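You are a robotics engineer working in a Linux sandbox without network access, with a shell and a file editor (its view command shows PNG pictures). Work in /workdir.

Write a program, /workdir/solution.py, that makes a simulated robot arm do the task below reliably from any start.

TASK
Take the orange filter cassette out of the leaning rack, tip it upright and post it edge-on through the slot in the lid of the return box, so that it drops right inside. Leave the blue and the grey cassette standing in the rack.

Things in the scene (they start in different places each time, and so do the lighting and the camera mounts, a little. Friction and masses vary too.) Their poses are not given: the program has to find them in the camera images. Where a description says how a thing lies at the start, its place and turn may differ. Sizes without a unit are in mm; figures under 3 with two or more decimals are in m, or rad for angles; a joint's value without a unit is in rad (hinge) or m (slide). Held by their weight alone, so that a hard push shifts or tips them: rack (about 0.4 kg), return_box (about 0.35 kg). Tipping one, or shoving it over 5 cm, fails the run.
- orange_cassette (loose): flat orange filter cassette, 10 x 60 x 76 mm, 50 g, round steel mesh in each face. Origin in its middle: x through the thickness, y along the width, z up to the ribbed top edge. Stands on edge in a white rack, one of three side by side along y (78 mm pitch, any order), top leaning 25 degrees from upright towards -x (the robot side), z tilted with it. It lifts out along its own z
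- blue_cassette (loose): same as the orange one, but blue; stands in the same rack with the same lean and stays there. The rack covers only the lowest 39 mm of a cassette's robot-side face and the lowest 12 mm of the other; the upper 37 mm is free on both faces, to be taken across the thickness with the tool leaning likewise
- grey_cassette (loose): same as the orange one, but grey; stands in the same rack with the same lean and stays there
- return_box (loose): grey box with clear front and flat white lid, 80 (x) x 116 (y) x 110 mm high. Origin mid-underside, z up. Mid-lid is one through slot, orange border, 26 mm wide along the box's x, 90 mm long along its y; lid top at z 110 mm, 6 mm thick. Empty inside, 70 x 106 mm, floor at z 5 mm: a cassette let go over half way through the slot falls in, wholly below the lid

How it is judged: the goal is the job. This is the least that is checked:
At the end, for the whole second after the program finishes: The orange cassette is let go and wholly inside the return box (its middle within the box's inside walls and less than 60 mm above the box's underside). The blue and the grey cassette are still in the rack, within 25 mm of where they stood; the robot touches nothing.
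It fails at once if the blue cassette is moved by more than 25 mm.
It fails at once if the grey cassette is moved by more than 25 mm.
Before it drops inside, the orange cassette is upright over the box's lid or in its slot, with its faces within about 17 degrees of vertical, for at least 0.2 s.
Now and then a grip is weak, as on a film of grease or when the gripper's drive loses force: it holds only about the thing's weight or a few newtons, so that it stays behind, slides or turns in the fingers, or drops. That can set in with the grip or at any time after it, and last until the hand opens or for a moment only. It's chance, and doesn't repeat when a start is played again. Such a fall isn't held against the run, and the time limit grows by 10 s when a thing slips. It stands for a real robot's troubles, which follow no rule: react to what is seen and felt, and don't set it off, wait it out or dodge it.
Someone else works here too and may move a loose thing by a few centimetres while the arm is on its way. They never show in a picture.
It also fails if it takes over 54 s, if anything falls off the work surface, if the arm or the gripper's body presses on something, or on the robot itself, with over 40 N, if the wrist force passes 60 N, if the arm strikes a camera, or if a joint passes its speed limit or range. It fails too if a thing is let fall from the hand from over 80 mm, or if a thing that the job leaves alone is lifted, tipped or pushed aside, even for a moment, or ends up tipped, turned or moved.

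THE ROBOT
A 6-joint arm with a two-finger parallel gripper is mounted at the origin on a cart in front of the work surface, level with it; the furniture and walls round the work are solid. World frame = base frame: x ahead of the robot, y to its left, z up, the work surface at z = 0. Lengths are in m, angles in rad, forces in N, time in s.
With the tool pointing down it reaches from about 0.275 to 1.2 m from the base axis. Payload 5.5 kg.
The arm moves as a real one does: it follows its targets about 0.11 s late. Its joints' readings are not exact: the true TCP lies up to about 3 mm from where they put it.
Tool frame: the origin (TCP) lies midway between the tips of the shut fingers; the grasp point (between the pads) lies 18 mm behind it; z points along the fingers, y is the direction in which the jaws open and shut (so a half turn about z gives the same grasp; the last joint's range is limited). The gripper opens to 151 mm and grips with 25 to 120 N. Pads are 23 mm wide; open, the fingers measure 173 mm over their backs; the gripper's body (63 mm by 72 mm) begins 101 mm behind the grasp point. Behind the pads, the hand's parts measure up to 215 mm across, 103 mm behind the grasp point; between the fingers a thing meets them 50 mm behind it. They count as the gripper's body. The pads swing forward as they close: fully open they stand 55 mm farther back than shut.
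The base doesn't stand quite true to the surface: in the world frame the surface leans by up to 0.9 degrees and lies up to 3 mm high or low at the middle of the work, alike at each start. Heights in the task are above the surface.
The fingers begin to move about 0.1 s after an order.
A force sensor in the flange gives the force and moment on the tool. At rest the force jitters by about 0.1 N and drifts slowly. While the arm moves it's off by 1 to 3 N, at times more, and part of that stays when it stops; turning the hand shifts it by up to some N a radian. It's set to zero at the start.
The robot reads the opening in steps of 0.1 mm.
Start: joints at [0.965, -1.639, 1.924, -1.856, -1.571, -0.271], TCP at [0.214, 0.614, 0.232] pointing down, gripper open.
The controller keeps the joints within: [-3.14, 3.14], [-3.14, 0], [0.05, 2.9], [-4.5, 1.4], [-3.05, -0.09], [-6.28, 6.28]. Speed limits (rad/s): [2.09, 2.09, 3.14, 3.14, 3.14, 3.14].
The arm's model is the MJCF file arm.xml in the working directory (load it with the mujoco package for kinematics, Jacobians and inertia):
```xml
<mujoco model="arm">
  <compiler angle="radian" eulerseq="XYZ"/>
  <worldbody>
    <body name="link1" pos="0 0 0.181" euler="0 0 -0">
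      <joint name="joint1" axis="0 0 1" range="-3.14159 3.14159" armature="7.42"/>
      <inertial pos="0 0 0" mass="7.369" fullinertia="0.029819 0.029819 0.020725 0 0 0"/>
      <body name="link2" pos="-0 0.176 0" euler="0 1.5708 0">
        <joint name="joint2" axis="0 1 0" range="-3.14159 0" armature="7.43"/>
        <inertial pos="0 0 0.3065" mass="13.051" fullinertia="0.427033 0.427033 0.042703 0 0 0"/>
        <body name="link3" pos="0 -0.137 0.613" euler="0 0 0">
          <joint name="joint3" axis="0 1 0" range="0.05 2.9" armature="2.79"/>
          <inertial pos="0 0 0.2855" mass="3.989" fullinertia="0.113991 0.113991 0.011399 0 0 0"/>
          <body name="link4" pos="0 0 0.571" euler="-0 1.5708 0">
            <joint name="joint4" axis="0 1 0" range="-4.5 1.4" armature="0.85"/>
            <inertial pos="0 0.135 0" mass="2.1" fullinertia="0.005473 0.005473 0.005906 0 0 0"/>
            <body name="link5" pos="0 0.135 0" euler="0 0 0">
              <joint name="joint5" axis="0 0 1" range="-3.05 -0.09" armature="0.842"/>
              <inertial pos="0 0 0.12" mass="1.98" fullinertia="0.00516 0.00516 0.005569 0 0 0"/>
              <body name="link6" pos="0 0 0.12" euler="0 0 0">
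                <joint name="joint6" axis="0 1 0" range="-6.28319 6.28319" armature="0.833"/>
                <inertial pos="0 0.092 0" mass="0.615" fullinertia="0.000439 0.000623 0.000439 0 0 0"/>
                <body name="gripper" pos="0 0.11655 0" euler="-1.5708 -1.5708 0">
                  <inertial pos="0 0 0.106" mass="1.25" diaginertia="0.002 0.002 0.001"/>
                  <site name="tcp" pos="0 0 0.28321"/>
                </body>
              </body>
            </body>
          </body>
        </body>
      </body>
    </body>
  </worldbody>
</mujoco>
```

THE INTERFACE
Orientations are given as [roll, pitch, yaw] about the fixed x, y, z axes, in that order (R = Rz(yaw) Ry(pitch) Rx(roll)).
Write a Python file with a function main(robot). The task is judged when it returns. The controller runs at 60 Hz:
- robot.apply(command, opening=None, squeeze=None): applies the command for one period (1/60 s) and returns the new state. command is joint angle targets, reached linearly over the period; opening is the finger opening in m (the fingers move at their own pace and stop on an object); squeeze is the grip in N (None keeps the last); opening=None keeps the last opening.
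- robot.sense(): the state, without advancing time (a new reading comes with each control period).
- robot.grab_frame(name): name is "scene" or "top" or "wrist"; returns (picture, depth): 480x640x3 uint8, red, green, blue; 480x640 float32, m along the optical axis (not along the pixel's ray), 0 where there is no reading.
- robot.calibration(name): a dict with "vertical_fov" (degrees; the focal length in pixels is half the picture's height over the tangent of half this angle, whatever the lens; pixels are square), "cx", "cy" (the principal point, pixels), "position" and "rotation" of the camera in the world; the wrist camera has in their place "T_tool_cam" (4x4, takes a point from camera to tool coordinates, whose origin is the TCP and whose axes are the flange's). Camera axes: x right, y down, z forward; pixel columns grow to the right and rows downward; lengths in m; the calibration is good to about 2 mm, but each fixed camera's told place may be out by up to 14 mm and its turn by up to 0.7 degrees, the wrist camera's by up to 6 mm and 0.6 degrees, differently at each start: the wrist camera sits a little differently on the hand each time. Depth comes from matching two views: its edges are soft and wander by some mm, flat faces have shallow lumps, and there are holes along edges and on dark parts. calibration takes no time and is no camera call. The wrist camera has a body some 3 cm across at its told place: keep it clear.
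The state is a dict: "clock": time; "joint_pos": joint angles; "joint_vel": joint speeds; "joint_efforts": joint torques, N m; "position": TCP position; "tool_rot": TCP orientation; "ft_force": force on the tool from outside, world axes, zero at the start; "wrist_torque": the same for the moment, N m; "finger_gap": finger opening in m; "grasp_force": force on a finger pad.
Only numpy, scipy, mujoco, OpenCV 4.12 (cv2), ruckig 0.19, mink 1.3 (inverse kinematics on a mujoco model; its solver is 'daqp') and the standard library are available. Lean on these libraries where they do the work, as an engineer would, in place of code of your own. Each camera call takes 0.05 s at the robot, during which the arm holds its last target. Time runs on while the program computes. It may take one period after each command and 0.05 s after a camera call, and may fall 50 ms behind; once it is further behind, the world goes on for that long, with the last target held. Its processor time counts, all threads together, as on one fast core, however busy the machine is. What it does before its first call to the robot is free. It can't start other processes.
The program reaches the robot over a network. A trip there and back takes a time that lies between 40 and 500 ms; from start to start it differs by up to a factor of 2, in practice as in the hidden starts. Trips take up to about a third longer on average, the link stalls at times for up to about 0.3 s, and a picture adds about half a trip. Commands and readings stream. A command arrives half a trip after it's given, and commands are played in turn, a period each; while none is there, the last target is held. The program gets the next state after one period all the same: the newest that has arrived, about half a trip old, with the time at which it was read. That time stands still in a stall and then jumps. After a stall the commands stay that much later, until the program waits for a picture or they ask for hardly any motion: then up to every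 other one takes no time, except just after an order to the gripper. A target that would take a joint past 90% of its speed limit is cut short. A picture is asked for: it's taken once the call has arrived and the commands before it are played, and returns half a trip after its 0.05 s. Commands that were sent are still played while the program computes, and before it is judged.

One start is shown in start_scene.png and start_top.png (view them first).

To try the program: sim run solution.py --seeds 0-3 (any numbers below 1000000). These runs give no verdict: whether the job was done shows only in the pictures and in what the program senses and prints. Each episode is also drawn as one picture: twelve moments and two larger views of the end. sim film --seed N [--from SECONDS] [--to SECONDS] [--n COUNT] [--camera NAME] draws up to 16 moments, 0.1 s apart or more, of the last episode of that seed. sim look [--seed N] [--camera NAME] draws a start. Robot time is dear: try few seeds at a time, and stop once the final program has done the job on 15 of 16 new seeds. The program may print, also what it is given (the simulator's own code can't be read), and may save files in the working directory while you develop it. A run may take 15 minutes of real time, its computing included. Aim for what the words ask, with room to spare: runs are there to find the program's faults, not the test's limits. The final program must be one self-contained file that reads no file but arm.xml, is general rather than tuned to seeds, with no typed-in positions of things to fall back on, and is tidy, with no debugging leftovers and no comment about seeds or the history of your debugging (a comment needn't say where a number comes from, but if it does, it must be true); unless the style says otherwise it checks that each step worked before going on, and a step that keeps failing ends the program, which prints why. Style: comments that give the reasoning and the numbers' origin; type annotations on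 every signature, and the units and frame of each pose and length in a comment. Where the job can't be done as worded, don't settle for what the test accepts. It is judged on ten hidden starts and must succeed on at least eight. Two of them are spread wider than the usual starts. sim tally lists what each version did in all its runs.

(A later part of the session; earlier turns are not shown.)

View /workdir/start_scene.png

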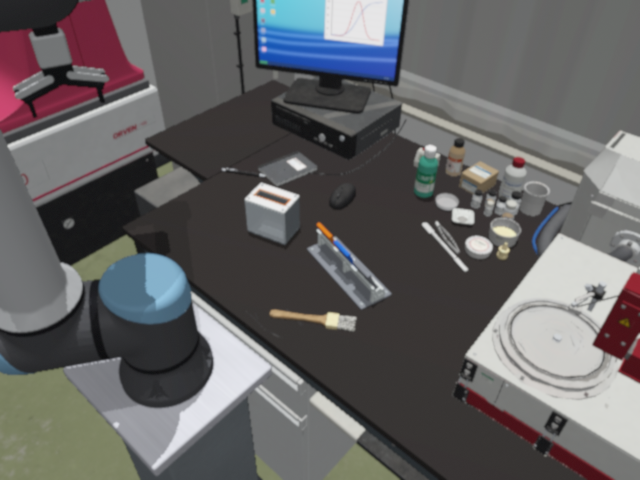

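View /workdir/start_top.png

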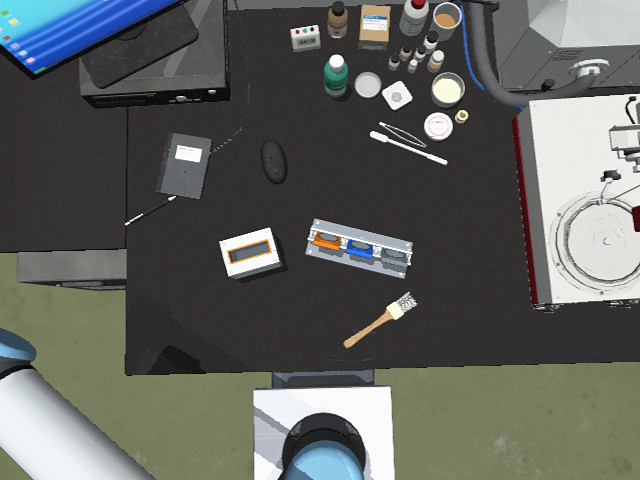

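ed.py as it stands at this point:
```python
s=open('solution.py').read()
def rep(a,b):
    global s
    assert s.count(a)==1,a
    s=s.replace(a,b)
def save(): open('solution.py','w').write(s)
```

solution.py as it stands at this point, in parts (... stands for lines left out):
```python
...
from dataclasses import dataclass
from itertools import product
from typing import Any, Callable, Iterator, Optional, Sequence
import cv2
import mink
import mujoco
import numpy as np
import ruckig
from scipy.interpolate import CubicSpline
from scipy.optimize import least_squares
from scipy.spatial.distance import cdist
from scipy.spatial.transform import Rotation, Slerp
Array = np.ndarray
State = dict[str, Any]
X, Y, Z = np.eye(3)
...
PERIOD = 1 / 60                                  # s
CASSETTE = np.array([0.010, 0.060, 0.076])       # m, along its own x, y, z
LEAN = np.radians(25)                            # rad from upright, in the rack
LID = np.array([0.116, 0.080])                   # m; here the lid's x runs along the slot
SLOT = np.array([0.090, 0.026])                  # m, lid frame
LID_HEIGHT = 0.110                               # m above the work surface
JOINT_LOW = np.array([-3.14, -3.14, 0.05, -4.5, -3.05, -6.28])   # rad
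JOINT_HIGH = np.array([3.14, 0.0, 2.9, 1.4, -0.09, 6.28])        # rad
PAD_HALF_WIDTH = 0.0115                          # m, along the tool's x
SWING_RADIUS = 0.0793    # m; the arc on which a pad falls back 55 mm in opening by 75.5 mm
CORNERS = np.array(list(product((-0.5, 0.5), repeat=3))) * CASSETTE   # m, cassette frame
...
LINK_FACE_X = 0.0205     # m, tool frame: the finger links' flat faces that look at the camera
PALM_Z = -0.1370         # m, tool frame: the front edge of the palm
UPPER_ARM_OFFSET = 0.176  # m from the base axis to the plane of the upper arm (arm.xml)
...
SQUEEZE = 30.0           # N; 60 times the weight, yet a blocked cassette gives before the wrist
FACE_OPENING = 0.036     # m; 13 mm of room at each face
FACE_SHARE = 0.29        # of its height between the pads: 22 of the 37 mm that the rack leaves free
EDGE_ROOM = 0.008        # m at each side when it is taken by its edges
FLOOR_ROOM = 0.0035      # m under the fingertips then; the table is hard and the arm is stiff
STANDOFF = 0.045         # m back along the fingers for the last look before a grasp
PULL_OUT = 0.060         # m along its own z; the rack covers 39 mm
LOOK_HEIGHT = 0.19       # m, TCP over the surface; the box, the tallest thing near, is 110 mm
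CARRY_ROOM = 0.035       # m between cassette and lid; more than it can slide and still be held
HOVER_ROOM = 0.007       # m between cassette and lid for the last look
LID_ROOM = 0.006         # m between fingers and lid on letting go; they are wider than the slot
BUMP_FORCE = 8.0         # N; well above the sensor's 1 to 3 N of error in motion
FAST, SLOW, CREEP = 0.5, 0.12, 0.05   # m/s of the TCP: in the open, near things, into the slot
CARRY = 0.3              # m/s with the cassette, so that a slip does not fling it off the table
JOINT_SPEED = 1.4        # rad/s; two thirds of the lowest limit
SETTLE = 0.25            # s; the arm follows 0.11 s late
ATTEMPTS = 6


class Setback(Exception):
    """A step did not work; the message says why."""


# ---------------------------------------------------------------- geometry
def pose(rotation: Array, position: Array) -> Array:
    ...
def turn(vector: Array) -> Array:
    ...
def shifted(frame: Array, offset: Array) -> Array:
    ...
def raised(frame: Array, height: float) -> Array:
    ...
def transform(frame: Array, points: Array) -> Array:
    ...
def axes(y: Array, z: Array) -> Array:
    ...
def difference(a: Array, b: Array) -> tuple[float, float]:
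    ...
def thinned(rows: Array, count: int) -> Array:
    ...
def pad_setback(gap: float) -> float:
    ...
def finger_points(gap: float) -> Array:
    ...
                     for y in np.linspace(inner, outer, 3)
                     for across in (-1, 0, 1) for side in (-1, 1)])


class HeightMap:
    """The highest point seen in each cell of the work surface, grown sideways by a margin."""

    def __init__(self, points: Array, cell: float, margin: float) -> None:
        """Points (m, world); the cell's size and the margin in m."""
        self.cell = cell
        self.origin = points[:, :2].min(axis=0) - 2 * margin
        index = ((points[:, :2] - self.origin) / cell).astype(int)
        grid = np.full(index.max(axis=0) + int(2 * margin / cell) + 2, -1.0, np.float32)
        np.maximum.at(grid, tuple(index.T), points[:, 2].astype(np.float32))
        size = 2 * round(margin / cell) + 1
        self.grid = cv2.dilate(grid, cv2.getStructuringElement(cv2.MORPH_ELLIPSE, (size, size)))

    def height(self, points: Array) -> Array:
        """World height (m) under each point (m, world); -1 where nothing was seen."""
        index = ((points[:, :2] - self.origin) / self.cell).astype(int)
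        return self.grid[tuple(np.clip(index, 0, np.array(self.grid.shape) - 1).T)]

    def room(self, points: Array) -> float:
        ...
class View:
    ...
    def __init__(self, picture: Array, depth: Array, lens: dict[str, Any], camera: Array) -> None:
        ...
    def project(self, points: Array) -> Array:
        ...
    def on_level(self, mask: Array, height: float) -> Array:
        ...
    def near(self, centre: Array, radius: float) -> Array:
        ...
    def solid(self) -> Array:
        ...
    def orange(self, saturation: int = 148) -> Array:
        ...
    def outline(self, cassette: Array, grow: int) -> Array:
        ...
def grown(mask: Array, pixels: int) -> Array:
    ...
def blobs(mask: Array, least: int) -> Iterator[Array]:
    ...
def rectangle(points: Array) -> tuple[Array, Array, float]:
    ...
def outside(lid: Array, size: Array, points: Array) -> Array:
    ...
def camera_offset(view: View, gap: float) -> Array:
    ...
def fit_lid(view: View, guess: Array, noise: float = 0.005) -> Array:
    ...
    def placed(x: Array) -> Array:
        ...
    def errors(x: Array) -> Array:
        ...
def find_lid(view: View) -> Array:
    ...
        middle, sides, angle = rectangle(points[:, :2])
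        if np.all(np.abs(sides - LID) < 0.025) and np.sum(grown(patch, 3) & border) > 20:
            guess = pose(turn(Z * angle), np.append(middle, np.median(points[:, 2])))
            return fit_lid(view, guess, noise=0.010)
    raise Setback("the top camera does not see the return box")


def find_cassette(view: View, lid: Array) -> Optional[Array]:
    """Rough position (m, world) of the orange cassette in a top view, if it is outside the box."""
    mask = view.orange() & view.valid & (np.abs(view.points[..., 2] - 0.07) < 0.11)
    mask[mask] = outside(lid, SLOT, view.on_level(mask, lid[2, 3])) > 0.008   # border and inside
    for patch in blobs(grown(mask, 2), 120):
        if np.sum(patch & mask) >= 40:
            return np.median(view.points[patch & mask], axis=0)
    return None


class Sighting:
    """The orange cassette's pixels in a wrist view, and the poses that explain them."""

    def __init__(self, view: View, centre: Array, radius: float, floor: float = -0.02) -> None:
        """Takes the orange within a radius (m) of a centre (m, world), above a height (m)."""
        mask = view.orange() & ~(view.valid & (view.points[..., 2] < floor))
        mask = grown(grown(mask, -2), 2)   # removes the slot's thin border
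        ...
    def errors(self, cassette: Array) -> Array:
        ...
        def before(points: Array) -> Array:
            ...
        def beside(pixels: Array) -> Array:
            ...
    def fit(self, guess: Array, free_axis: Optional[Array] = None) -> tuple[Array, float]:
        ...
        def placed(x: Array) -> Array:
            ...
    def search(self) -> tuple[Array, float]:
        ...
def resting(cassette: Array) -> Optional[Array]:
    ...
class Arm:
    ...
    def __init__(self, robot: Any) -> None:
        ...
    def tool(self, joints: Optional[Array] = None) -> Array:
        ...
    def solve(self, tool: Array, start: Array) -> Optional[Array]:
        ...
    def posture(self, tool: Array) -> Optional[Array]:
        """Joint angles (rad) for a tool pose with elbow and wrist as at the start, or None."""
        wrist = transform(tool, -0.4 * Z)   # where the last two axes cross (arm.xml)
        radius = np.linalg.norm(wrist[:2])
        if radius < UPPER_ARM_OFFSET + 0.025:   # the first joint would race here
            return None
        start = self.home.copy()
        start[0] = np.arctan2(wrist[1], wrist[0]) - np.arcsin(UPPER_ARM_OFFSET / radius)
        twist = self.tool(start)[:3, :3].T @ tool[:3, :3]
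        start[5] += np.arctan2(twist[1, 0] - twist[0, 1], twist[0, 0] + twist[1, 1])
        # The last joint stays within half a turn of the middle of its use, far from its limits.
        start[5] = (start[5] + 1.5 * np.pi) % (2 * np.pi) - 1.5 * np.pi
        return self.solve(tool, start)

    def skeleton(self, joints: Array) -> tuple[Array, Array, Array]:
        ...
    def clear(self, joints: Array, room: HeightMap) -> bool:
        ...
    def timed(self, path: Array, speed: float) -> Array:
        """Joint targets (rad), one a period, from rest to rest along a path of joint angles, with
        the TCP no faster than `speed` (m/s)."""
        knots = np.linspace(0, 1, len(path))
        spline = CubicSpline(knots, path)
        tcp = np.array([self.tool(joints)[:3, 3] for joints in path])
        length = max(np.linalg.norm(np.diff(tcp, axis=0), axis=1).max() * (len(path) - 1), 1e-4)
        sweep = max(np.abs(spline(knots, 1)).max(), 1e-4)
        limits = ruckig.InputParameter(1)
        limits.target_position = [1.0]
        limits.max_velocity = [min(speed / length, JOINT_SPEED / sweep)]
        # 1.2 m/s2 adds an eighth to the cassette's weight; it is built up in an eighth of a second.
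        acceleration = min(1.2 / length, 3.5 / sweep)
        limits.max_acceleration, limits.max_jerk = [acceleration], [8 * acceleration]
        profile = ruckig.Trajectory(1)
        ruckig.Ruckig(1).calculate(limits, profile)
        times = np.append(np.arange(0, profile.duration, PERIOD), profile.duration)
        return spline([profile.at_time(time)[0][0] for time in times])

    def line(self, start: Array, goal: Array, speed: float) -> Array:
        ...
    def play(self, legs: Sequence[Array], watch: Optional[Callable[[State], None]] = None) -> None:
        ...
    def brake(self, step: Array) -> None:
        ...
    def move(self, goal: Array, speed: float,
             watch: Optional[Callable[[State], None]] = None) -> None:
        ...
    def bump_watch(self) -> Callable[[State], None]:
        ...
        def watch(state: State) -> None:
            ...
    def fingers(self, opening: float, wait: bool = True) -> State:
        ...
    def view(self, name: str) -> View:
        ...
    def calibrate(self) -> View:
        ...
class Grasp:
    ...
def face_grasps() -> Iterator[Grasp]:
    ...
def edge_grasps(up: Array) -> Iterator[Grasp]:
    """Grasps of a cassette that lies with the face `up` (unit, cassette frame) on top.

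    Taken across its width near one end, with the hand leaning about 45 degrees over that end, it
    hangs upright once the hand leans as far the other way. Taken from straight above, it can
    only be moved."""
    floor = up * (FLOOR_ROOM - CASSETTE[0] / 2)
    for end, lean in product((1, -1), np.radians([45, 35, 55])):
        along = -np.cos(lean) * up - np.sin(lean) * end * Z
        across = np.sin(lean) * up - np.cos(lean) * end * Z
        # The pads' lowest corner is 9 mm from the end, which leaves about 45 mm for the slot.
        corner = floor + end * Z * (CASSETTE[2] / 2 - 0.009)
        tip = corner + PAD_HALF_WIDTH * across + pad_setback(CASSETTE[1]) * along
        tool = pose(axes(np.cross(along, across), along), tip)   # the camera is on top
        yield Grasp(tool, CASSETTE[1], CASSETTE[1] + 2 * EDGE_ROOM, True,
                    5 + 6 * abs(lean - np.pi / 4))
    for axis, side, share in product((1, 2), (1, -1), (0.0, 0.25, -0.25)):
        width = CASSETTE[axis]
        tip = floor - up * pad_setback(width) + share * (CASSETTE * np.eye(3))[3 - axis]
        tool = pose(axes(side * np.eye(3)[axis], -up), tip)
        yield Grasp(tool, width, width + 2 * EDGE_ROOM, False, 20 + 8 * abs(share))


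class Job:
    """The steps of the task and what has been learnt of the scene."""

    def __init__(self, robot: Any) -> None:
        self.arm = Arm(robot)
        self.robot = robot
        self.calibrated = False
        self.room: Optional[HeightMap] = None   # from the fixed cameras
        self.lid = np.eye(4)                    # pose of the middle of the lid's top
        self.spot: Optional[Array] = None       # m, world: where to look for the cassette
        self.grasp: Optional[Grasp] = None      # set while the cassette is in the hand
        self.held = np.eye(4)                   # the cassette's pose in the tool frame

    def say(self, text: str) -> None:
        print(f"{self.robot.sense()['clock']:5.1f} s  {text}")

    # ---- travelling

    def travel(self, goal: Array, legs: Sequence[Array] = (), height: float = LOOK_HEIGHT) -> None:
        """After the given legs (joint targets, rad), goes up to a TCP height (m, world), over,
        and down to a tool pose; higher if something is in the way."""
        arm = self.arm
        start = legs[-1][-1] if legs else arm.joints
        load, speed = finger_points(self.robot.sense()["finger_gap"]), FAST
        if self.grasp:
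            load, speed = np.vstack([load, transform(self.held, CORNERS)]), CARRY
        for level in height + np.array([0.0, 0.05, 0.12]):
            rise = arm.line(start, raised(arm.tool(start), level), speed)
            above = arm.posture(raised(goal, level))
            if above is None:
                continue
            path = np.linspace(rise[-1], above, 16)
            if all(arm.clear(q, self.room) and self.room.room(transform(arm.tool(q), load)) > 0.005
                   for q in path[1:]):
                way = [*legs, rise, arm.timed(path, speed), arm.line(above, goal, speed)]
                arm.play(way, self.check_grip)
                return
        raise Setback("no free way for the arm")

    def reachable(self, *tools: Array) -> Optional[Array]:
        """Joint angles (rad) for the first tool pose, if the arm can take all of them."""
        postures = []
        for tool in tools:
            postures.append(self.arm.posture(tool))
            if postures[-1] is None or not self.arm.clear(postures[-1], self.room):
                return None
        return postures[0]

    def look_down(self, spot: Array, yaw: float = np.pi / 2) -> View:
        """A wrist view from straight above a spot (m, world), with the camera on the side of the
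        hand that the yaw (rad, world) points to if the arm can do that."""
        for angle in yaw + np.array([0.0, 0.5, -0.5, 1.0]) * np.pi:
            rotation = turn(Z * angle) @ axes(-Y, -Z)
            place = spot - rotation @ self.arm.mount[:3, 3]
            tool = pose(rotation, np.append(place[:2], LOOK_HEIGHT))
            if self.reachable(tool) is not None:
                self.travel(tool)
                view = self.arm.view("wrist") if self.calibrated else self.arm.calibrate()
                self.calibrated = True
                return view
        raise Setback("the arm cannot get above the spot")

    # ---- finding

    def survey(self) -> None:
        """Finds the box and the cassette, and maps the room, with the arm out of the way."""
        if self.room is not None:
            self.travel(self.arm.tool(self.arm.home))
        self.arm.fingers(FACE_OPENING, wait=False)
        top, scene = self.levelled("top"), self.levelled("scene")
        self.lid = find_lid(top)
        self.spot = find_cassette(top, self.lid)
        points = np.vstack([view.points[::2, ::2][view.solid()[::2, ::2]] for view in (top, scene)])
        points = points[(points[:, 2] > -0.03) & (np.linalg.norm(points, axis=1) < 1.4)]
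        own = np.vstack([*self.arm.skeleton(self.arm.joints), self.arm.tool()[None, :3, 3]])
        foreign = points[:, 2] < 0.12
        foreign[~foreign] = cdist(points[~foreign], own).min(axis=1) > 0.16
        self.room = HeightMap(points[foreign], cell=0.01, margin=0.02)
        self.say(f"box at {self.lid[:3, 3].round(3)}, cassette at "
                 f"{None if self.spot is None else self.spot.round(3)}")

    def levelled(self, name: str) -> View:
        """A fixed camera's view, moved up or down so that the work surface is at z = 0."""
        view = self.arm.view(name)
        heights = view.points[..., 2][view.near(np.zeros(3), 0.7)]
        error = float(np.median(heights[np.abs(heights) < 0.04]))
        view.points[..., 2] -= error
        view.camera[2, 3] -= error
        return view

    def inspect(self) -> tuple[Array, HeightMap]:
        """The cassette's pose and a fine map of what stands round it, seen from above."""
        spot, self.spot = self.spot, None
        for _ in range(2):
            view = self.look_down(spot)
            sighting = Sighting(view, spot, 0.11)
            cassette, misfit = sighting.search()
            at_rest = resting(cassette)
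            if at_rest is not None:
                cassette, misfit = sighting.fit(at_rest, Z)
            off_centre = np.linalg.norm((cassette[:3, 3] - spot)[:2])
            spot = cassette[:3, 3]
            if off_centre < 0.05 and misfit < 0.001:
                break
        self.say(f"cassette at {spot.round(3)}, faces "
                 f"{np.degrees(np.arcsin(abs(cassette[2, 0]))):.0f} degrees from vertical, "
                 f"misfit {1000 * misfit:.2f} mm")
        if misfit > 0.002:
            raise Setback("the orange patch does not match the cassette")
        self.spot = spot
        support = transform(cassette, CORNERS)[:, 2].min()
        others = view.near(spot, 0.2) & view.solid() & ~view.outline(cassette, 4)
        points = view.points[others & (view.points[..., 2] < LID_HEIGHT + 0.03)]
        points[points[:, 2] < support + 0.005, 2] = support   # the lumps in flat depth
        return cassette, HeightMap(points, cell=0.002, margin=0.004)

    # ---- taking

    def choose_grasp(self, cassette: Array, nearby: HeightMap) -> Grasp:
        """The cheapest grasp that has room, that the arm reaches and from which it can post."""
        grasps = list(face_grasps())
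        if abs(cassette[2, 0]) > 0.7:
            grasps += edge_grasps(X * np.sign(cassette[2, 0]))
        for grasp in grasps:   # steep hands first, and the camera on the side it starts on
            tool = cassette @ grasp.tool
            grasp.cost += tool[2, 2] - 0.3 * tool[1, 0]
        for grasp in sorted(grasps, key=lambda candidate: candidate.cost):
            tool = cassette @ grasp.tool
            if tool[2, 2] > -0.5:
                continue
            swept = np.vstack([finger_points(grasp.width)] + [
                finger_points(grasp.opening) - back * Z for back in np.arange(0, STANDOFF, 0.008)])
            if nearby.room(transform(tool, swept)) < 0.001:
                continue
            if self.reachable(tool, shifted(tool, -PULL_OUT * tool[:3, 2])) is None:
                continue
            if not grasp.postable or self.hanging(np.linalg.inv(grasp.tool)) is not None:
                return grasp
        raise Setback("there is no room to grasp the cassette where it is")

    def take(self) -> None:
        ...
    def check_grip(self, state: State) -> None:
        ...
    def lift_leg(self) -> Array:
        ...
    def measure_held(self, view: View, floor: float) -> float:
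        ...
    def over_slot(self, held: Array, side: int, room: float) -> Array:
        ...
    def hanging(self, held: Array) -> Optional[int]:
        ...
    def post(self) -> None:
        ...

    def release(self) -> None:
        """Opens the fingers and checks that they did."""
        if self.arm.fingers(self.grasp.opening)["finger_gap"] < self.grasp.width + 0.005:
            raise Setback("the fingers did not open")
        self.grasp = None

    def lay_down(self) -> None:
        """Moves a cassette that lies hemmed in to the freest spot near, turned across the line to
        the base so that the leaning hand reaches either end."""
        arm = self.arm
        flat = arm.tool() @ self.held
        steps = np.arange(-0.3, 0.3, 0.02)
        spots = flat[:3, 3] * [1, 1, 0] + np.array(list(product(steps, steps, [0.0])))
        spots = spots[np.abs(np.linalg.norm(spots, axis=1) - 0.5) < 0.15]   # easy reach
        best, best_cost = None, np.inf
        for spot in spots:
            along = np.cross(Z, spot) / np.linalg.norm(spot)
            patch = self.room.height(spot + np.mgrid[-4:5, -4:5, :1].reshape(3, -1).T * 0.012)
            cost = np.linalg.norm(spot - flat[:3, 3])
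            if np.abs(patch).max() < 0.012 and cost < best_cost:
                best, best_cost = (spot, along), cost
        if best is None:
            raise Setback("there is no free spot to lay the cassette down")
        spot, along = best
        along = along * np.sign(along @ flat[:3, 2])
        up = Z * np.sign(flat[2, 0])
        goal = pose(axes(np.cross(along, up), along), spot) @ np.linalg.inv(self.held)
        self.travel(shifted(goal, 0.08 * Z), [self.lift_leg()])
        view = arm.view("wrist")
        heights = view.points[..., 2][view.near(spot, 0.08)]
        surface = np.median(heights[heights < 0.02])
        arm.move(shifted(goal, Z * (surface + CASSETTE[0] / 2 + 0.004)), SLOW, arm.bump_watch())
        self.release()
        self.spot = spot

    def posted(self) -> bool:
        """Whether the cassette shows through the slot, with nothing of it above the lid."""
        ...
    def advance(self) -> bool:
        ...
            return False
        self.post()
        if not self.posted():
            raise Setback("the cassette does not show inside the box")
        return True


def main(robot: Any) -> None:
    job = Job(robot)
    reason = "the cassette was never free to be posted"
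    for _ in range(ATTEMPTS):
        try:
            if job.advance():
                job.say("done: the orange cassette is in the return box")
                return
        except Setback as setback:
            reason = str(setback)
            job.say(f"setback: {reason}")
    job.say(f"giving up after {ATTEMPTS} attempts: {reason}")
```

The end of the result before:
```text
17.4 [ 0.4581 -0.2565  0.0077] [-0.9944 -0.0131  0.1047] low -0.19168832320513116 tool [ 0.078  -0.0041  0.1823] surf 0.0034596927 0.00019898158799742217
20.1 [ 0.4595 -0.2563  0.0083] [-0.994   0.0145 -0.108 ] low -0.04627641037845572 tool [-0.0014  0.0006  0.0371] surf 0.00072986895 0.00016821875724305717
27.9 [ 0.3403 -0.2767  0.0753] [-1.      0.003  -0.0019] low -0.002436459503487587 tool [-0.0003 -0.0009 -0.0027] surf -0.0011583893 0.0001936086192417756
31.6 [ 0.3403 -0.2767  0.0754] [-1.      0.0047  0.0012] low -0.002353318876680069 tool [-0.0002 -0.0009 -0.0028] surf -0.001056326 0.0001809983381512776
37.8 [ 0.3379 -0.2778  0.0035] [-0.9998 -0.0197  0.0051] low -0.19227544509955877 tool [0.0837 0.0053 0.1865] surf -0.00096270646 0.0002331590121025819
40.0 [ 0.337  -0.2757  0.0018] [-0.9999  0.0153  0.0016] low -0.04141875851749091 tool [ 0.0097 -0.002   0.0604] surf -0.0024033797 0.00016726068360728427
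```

```bash
cd /workdir; python - <<'E'
import pickle,numpy as np,cv2
from solution import *
np.set_printoptions(precision=4,suppress=True,linewidth=150)
for fn,off,a,b in (('x_31742',[3.9,3.2,-3.2],21,51),('x_18503',[-3.6,-1.9,-1.9],18,40)):
  l,st=pickle.load(open(f'd/{fn}.pkl','rb'))
  s=st[(st[:,0]>a)&(st[:,0]<b)&(st[:,2]>5)];print(s[np.r_[True,(abs(np.diff(s[:,2]))>.3)|(abs(np.diff(s[:,1]))>5e-5)]])
  for n,f,c,s in l:
    if n=='wrist' and a<s['clock']<b:
        T=pose(Rotation.from_euler('xyz',s['tool_rot']).as_matrix(),s['position']);v=View(*f,c,T@shifted(c['T_tool_cam'],np.array(off)/1e3))
        p=np.median(v.points[v.orange()&v.valid],0);C,m=Sighting(v,p,.05).search();H=np.linalg.inv(T)@C
        print(round(s['clock'],1),'tool',H[:3,3],H[:3,0],s['finger_gap'],m)
E
```

```text
[[21.4083  0.0587 28.9092 -4.4664  1.4249 16.0406  0.4602 -0.2567  0.001 ]
 [21.45    0.0586 30.5739  0.259  -1.8923  6.1339  0.4604 -0.257   0.0013]
 [21.8917  0.0584 31.1941  1.6497 -3.6301  2.8278  0.4604 -0.2569  0.0013]
 [21.9083  0.0584 31.7065  2.1487 -3.7444  0.2088  0.4604 -0.2569  0.0014]
 [23.6     0.0588 26.5932  1.7224 -2.7695 -0.5324  0.451  -0.2595  0.19  ]
 [23.625   0.0594 11.032   0.7164 -2.4788 -0.1348  0.4501 -0.2598  0.19  ]
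 [23.7167  0.058  27.5898  1.0547 -1.4616 -1.2714  0.4469 -0.2607  0.1901]
 [23.7333  0.0577 34.8978  1.1128 -1.9104 -0.6043  0.4463 -0.2609  0.1901]
 [29.0417  0.0577 36.2203  2.1438  1.3384 14.9076  0.3393 -0.2761  0.001 ]
 [29.4667  0.0577 35.3179  4.2392 -3.0702  3.7696  0.3397 -0.2768  0.0012]
 [29.4833  0.0577 34.8917  4.2232 -2.5905 -0.4542  0.3397 -0.2768  0.0013]
 [32.8     0.0577 36.1174  2.2127  1.0129 13.2672  0.3396 -0.2768  0.0011]
 [33.0333  0.0583 24.396   4.6112 -3.2072  1.9771  0.3397 -0.2769  0.0011]
 [41.3333  0.0582 28.6803 -2.9989  0.1643 20.3098  0.3266 -0.2888  0.0044]
 [41.35    0.058  30.1607 -0.511   0.8429 11.3743  0.3266 -0.2889  0.0045]
 [41.3833  0.058  30.4658 -0.7147  1.5375  8.4767  0.3266 -0.2889  0.0045]
 [41.8167  0.0578 31.4276  0.7241  0.8523  1.5396  0.3266 -0.2889  0.0047]]
27.9 tool [-0.0003 -0.0009 -0.0027] [-0.0018 -0.0032  1.    ] 0.057706 0.0001936086192417756
31.6 tool [-0.0002 -0.0009 -0.0028] [ 0.0012 -0.0048  1.    ] 0.057706 0.0001809983381512776
37.8 tool [0.0837 0.0053 0.1865] [ 0.0083 -0.0185  0.9998] 0.076006 0.0002331590121025819
40.0 tool [ 0.0097 -0.002   0.0604] [-0.7059 -0.0152  0.7081] 0.076006 0.00016726068360728427
42.8 tool [ 0.0105 -0.0005  0.0149] [-0.715  -0.0208  0.6988] 0.057828 0.00017558025736722234
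48.3 tool [ 0.0108 -0.0004  0.0149] [-0.7091 -0.02    0.7048] 0.057828 0.00016918118263101414
49.3 tool [ 0.0107 -0.0005  0.0149] [-0.71   -0.0177  0.704 ] 0.057828 0.00017836275114706875
[[19.6167  0.0753 17.5635 -8.9531 -1.3784 11.7946  0.622   0.0571  0.0056]
 [19.6333  0.0748 31.9187 -3.0455 -1.651   6.5142  0.6221  0.0571  0.0057]
 [20.0667  0.0747 32.4259 -2.7157 -1.3543  3.7252  0.6223  0.057   0.0059]
 [20.1     0.0747 32.9825 -1.7598 -1.3968  1.591   0.6223  0.057   0.006 ]
 [20.1167  0.0747 33.4136 -1.5891 -1.0506  0.0148  0.6222  0.057   0.0061]
 [25.0167  0.0753 20.0067  4.195  -1.2219 -0.1048  0.4991  0.0363 -0.0021]
 [31.7083  0.0592 11.1797 -2.4127 -9.0947  8.3341  0.4991  0.02    0.0059]
 [31.725   0.0581 30.1271 -3.3177 -8.5589 12.5053  0.4992  0.02    0.006 ]
 [31.7417  0.058  30.4604 -2.2616 -7.8264  8.194   0.4993  0.02    0.0061]
 [32.1833  0.058  31.2526 -0.9118 -7.0378  2.5157  0.4993  0.02    0.0062]
 [32.2     0.0578 31.6717 -0.5549 -7.1071 -0.6258  0.4992  0.02    0.0063]
 [39.6167  0.0594  6.9886 -5.3561 -5.6285 -3.4759  0.5642  0.176   0.1201]]
18.4 tool [ 0.0007 -0.0018  0.0334] [ 0.0004 -0.0004  1.    ] 0.091988 0.00018873362902257416
23.6 tool [ 0.     -0.0002 -0.0107] [ 0.0028 -0.0022  1.    ] 0.074664 0.0002456949573364257
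28.1 tool [0.0764 0.0031 0.1851] [ 0.0036 -0.0083  1.    ] 0.091988 0.0002587149647407738
30.4 tool [ 0.0103 -0.0025  0.0608] [-0.7051 -0.0114  0.709 ] 0.076006 0.00014806499519216563
33.2 tool [ 0.0101 -0.0003  0.0146] [-0.7158 -0.014   0.6981] 0.057828 0.00018126062740469638
36.6 tool [ 0.0103 -0.0002  0.0146] [-0.7122 -0.0201  0.7017] 0.057828 0.0001712477093671106
37.8 tool [0.0103 0.0001 0.0143] [-0.7085 -0.0142  0.7056] 0.057828 0.00016372678098550988
```

```bash
cd /workdir; python - <<'E'
from ed import *
import ed
def between(a,b):
    i=ed.s.index(a); return ed.s[i:ed.s.index(b,i)]
rep('''JOINT_SPEED = 1.4        # rad/s; two thirds of the lowest limit
''','''JOINT_SPEED = np.array([1.4, 1.4, 2.0, 2.0, 2.0, 2.0])   # rad/s; about two thirds of the limits
''')
rep('''        sweep = max(np.abs(spline(knots, 1)).max(), 1e-4)
''','''        sweep = np.abs(spline(knots, 1)).max(axis=0) + 1e-4   # rad of each joint for the path
''')
rep("min(speed / length, JOINT_SPEED / sweep)","min(speed / length, *(JOINT_SPEED / sweep))")
rep("min(1.2 / length, 3.5 / sweep)","min(1.2 / length, 3.5 / sweep.max())")
rep('''        # The last joint stays within half a turn of the middle of its use, far from its limits.
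        start[5] = (start[5] + 1.5 * np.pi) % (2 * np.pi) - 1.5 * np.pi
''','''        # The last joint takes the shorter way round, unless that ends near its limits.
        turns = start[5] + 2 * np.pi * np.arange(-1, 2)
        start[5] = min(turns[np.abs(turns) < 5.0], key=lambda angle: abs(angle - self.joints[5]))
''')
# height map with a floor
rep('''    def __init__(self, points: Array, cell: float, margin: float) -> None:
        """Points (m, world); the cell's size and the margin in m."""''','''    def __init__(self, points: Array, cell: float, margin: float, floor: float) -> None:
        """Points (m, world); the cell's size and the margin in m; the world height (m) that the
        map has at least, also where nothing was seen."""''')
rep("+ 2, -1.0, np.float32)","+ 2, floor, np.float32)")
rep('"""World height (m) under each point (m, world); -1 where nothing was seen."""','"""World height (m) under each point (m, world)."""')
rep("cell=0.01, margin=0.02)","cell=0.01, margin=0.02, floor=-1.0)")
rep(between("        support = transform(cassette, CORNERS)[:, 2].min()","    # ---- taking"),'''        others = view.near(spot, 0.2) & view.solid() & ~view.outline(cassette, 4)
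        points = view.points[others & (view.points[..., 2] < LID_HEIGHT + 0.03)]
        # The fingers never go below the cassette or the table. What is seen within 5 mm of
        # that height is put down to the lumps in flat depth.
        table = np.percentile(points[points[:, 2] > -0.02, 2], 30)
        floor = max(table, transform(cassette, CORNERS)[:, 2].min())
        points[points[:, 2] < floor + 0.005, 2] = floor
        return cassette, HeightMap(points, cell=0.002, margin=0.004, floor=floor)

''')
rep('''        self.say(f"cassette at {spot.round(3)}, faces "
                 f"{np.degrees(np.arcsin(abs(cassette[2, 0]))):.0f} degrees from vertical, "
                 f"misfit {1000 * misfit:.2f} mm")
''','''        tilt = np.degrees(np.arcsin(min(1.0, abs(cassette[2, 0]))))
        self.say(f"cassette at {spot.round(3)}, faces {tilt:.0f} degrees from vertical, "
                 f"misfit {1000 * misfit:.2f} mm")
''')
rep('''        self.spot = spot
        others''','''        self.spot = spot
        # The mesh sits towards the bottom, so more orange shows towards the ribbed top edge.
        if (sighting.points.mean(axis=0) - spot) @ cassette[:3, 2] < 0:
            cassette = cassette @ pose(turn(X * np.pi), np.zeros(3))
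        others''')
rep('''                    5 + 6 * abs(lean - np.pi / 4))
''','''                    5 + 6 * abs(lean - np.pi / 4) + 2 * (end < 0))   # best by the top end
''')
rep('''        if abs(cassette[2, 0]) > 0.7:
            grasps += edge_grasps(X * np.sign(cassette[2, 0]))
''','''        for up in (X, -X):
            if cassette[2, :3] @ up > -0.2:
                grasps += edge_grasps(up)
''')
rep('''            if tool[2, 2] > -0.5:
''','''            if tool[2, 2] > -0.5:   # over 60 degrees from straight down
''')
# finding the cassette outside the box, from either camera
rep(between("def find_cassette(","class Sighting"),'''def find_cassette(view: View, lid: Array, radius: float) -> Optional[Array]:
    """Rough position (m, world) of the orange cassette seen from above, if it is outside the box
    and within a radius (m) of it."""
    mask = view.orange() & view.near(lid[:3, 3], radius)
    points = view.points[mask]
    in_slot = outside(lid, SLOT, view.on_level(mask, lid[2, 3])) < 0.008   # with its border
    in_box = (outside(lid, LID, points) < 0.002) & (points[:, 2] < lid[2, 3] - 0.01)
    mask[mask] = ~in_slot & ~in_box & (np.abs(points[:, 2] - 0.07) < 0.11)
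    for patch in blobs(grown(mask, 2), 100):
        if np.sum((view.depth[patch & mask] / view.focal) ** 2) > 3e-4:   # m2; half a top edge
            return np.median(view.points[patch & mask], axis=0)
    return None


''')
rep("find_cassette(top, self.lid)","find_cassette(top, self.lid, radius=1.0)")
rep('''        points = np.vstack([view.points[::2''','''        # Flat things hardly show in depth, but stand out brightly from the dark table.
        low = np.abs(top.points[..., 2]) < 0.02
        top.points[low & (top.hsv[..., 2] > 2 * np.median(top.hsv[..., 2][low])), 2] = 0.02
        points = np.vstack([view.points[::2''')
rep(between("    def lay_down(","def main("),'''    def free_spot(self, near: Array) -> Array:
        """The nearest place (m, world) in easy reach with a hand's breadth of bare table."""
        steps = np.arange(-0.4, 0.4, 0.02)
        spots = near * [1, 1, 0] + np.array(list(product(steps, steps, [0.0])))
        spots = spots[np.abs(np.linalg.norm(spots, axis=1) - 0.5) < 0.15]
        patch = np.mgrid[-4:5, -4:5, :1].reshape(3, -1).T * 0.012
        for spot in spots[np.argsort(np.linalg.norm(spots - near, axis=1))]:
            if np.abs(self.room.height(spot + patch)).max() < 0.015:
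                return spot
        raise Setback("there is no free spot to lay the cassette down")

    def lay_down(self) -> None:
        """Lays a cassette that was hemmed in on a free spot, across the line to the base so that
        the leaning hand reaches either end."""
        arm = self.arm
        cassette = arm.tool() @ self.held
        spot = self.free_spot(cassette[:3, 3])
        along = np.cross(Z, spot) / np.linalg.norm(spot)
        along = along if along @ cassette[:3, 2] > 0 else -along
        up = Z if cassette[2, 0] > 0 else -Z
        flat = pose(axes(np.cross(along, up), along), spot)
        self.spot = None
        self.travel(shifted(flat, 0.05 * Z) @ np.linalg.inv(self.held), [self.lift_leg()])
        view = arm.view("wrist")
        self.measure_held(view, 0.02)
        heights = view.points[..., 2][view.near(spot, 0.1)]
        tool = flat @ np.linalg.inv(self.held)
        lowest = min(-CASSETTE[0] / 2, transform(tool, finger_points(self.grasp.width))[:, 2].min())
        # It is let go 4 mm above the table, clear of any error in the heights.
        arm.move(shifted(tool, Z * (np.median(heights[heights < 0.02]) + 0.004 - lowest)), SLOW,
                 arm.bump_watch())
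        self.release()
        self.spot = spot
        self.say("laid the cassette down in the open")

    def seen_inside(self) -> bool:
        """Whether the cassette shows through the slot, with nothing of it above the lid. Notes
        its spot if it shows outside the box instead."""
        self.arm.fingers(FACE_OPENING, wait=False)
        along = self.lid[:3, 0] if self.lid[1, 0] > 0 else -self.lid[:3, 0]
        view = self.look_down(self.lid[:3, 3], np.arctan2(along[1], along[0]))
        self.lid = fit_lid(view, self.lid)
        points = view.points[grown(view.orange(), -2) & view.valid]
        heights = points[outside(self.lid, LID, points) < 0, 2] - self.lid[2, 3]
        below, above = np.sum(heights < -0.015) > 20, np.sum(heights > 0.005) > 100
        if above:
            self.spot = self.lid[:3, 3]
        elif not below:
            self.spot = find_cassette(view, self.lid, radius=0.15)
        return bool(below and not above)

    def advance(self) -> Optional[str]:
        """Does what the state of things calls for. Returns the outcome once there is one."""
        if self.grasp is None:
            if self.spot is None:
                self.survey()
            if self.spot is None and self.seen_inside():
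                return "done: the orange cassette is in the return box"
            if self.spot is None:
                return ("stopping: the cassette is nowhere outside the box, but does not show "
                        "through the slot; it may stand hidden under the lid")
            self.take()
        if not self.grasp.postable:
            self.lay_down()
            return None
        self.post()
        if not self.seen_inside():
            raise Setback("the cassette does not show inside the box")
        return "done: the orange cassette is in the return box"


''')
rep(ed.s[ed.s.index("def main("):],'''def main(robot: Any) -> None:
    job = Job(robot)
    setbacks: list[str] = []
    for _ in range(ATTEMPTS):
        try:
            outcome = job.advance()
            if outcome:
                job.say(outcome)
                return
        except Setback as setback:
            setbacks.append(str(setback))
            job.say(f"setback: {setback}")
            if setbacks.count(str(setback)) == REPEATS:
                break
    job.say(f"giving up: {setbacks[-1] if setbacks else 'the cassette was never free to post'}")
''')
rep("ATTEMPTS = 6\n","ATTEMPTS, REPEATS = 7, 3   # tries in all, and with one and the same setback\n")
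save()
E
cat > plan_test.py <<'E'
import pickle,numpy as np,collections,time
from solution import *
log,_=pickle.load(open('d/r_41468.pkl','rb'))
class Fake:
    def __init__(s): s.q=np.array(log[0][3]['joint_pos']);s.v=0;s.a=0;s.d=0;s.n=0
    def calibration(s,n): return [c for m,f,c,_ in log if m==n][0]
    def grab_frame(s,n): return [f for m,f,c,_ in log if m==n][0]
    def sense(s): return dict(joint_pos=s.q,clock=s.n/60,finger_gap=.036 if not getattr(s,'g',0) else s.g,ft_force=np.zeros(3))
    def apply(s,q,**k):
        d=(q-s.q)*60;s.v=max(s.v,np.abs(d/[2.09,2.09,3.14,3.14,3.14,3.14]).max());s.a=max(s.a,np.abs(d-s.d).max()*60);s.d=d;s.q=q;s.n+=1;return s.sense()
r=Fake();j=Job(r);j.survey();j.calibrated=True;room=j.room
print('free',j.free_spot(np.array([.55,-.1,0])))
# wipe rack/box of that start
g=room.grid;I=np.indices(g.shape)*room.cell+room.origin[:,None,None];g[(I[0]>.25)&(I[0]<.7)&(I[1]>-.35)&(I[1]<.4)]=0
rng=np.random.default_rng(0);C=collections.Counter();worst=[0,0,0]
for mode in('rack','flat'):
 for i in range(150):
    r=Fake();j=Job(r);j.room=room;j.calibrated=True
    j.lid=pose(turn(Z*rng.uniform(0,np.pi)),[rng.uniform(.3,.63),rng.uniform(.08,.38),.11])
    if mode=='rack': c=pose(turn(Z*rng.uniform(-.8,.8))@turn(-Y*LEAN),[rng.uniform(.37,.68),rng.uniform(-.4,.08),.056])
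    else: c=pose(turn(Z*rng.uniform(-3.2,3.2))@turn(-Y*np.pi/2),[rng.uniform(.3,.68),rng.uniform(-.38,.38),.005])
    near=HeightMap(np.array([[0,0,0.],[.1,.1,0]]),.002,.004,0.)
    try:
        j.look_down(c[:3,3]);t=time.process_time();gr=j.choose_grasp(c,near);worst[2]=max(worst[2],time.process_time()-t)
        j.travel(c@gr.tool@pose(np.eye(3),-STANDOFF*Z));j.arm.move(c@gr.tool,SLOW);j.grasp=gr;j.held=np.linalg.inv(gr.tool);r.g=gr.width
        j.arm.play([j.lift_leg()])
        if gr.postable:
            side=j.hanging(j.held);goal=j.over_slot(j.held,side,CARRY_ROOM);j.travel(goal,height=goal[2,3]);j.arm.move(j.over_slot(j.held,side,-.048),CREEP)
            j.grasp=None;j.look_down(j.lid[:3,3]);j.travel(j.arm.tool(j.arm.home))
        C[mode,gr.postable,round(gr.cost)]+=1
    except Setback as e: C[mode,str(e)]+=1;print(mode,e,c[:2,3].round(2),c[:2,2].round(2),j.lid[:2,3].round(2),j.grasp is not None)
    worst[0]=max(worst[0],r.v);worst[1]=max(worst[1],r.a)
print(C,worst)
E
python plan_test.py
python - <<'E'
import pickle,numpy as np,glob
for fn in glob.glob('/workdir/d/[rx]_*.pkl'):
  l,st=pickle.load(open(fn,'rb'));g=st[:,2]>25;k=np.where(g[:-1]&~g[1:])[0];print(fn,[(round(st[i,0],1),st[i+1:i+25,2].max().round()) for i in k])
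E
```

```text
  0.0 s  box at [0.449 0.207 0.107], cassette at [ 0.583 -0.069  0.07 ]
free [ 0.47 -0.06  0.  ]
flat no free way for the arm [0.3  0.25] [-0.72  0.69] [0.43 0.13] True
flat no free way for the arm [0.42 0.05] [-0.01  1.  ] [0.47 0.19] True
flat no free way for the arm [ 0.33 -0.13] [0.41 0.91] [0.45 0.09] True
flat no free way for the arm [ 0.58 -0.34] [-0.59 -0.81] [0.35 0.16] True
flat a straight move leaves the arm's reach [ 0.48 -0.28] [0.47 0.88] [0.38 0.34] True
flat no free way for the arm [0.5  0.12] [-0.39  0.92] [0.42 0.29] True
flat no free way for the arm [0.62 0.35] [-0.41  0.91] [0.3  0.36] True
flat a straight move leaves the arm's reach [ 0.5  -0.28] [-0.94  0.33] [0.31 0.14] False
flat no free way for the arm [ 0.68 -0.35] [0.02 1.  ] [0.52 0.35] True
flat no free way for the arm [ 0.68 -0.31] [-0.36 -0.93] [0.36 0.08] True
flat no free way for the arm [0.39 0.21] [-0.44  0.9 ] [0.37 0.2 ] True
flat no free way for the arm [ 0.54 -0.16] [0.04 1.  ] [0.31 0.24] True
flat no free way for the arm [0.64 0.32] [-0.55  0.84] [0.57 0.18] True
Counter({('rack', True, -1): 147, ('flat', True, 4): 102, ('flat', True, 5): 18, ('flat', True, 6): 15, ('flat', 'no free way for the arm'): 11, ('rack', True, 0): 3, ('flat', "a straight move leaves the arm's reach"): 2, ('flat', True, 7): 1, ('flat', False, 19): 1}) [np.float64(0.6698024631932228), np.float64(4.493183928119393), 0.06216878000000037]
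/workdir/d/x_31742.pkl [(np.float64(9.8), np.float64(22.0)), (np.float64(23.6), np.float64(35.0)), (np.float64(33.0), np.float64(24.0)), (np.float64(51.1), np.float64(21.0))]
/workdir/d/r_14981.pkl [(np.float64(14.6), np.float64(22.0))]
/workdir/d/r_31742.pkl [(np.float64(15.1), np.float64(8.0))]
/workdir/d/x_36964.pkl [(np.float64(10.5), np.float64(9.0)), (np.float64(24.4), np.float64(10.0))]
/workdir/d/x_41468.pkl [(np.float64(10.0), np.float64(22.0))]
/workdir/d/x_14981.pkl [(np.float64(8.1), np.float64(10.0)), (np.float64(21.6), np.float64(8.0))]
/workdir/d/r_36964.pkl [(np.float64(14.7), np.float64(9.0))]
/workdir/d/x_18503.pkl [(np.float64(10.4), np.float64(23.0)), (np.float64(25.0), np.float64(20.0)), (np.float64(39.6), np.float64(7.0))]
/workdir/d/r_22766.pkl [(np.float64(13.8), np.float64(9.0))]
/workdir/d/r_17197.pkl [(np.float64(8.0), np.float64(25.0))]
/workdir/d/r_41468.pkl [(np.float64(13.4), np.float64(8.0))]
/workdir/d/r_18503.pkl [(np.float64(14.3), np.float64(23.0))]
/workdir/d/r_21176.pkl [(np.float64(14.1), np.float64(22.0))]
```

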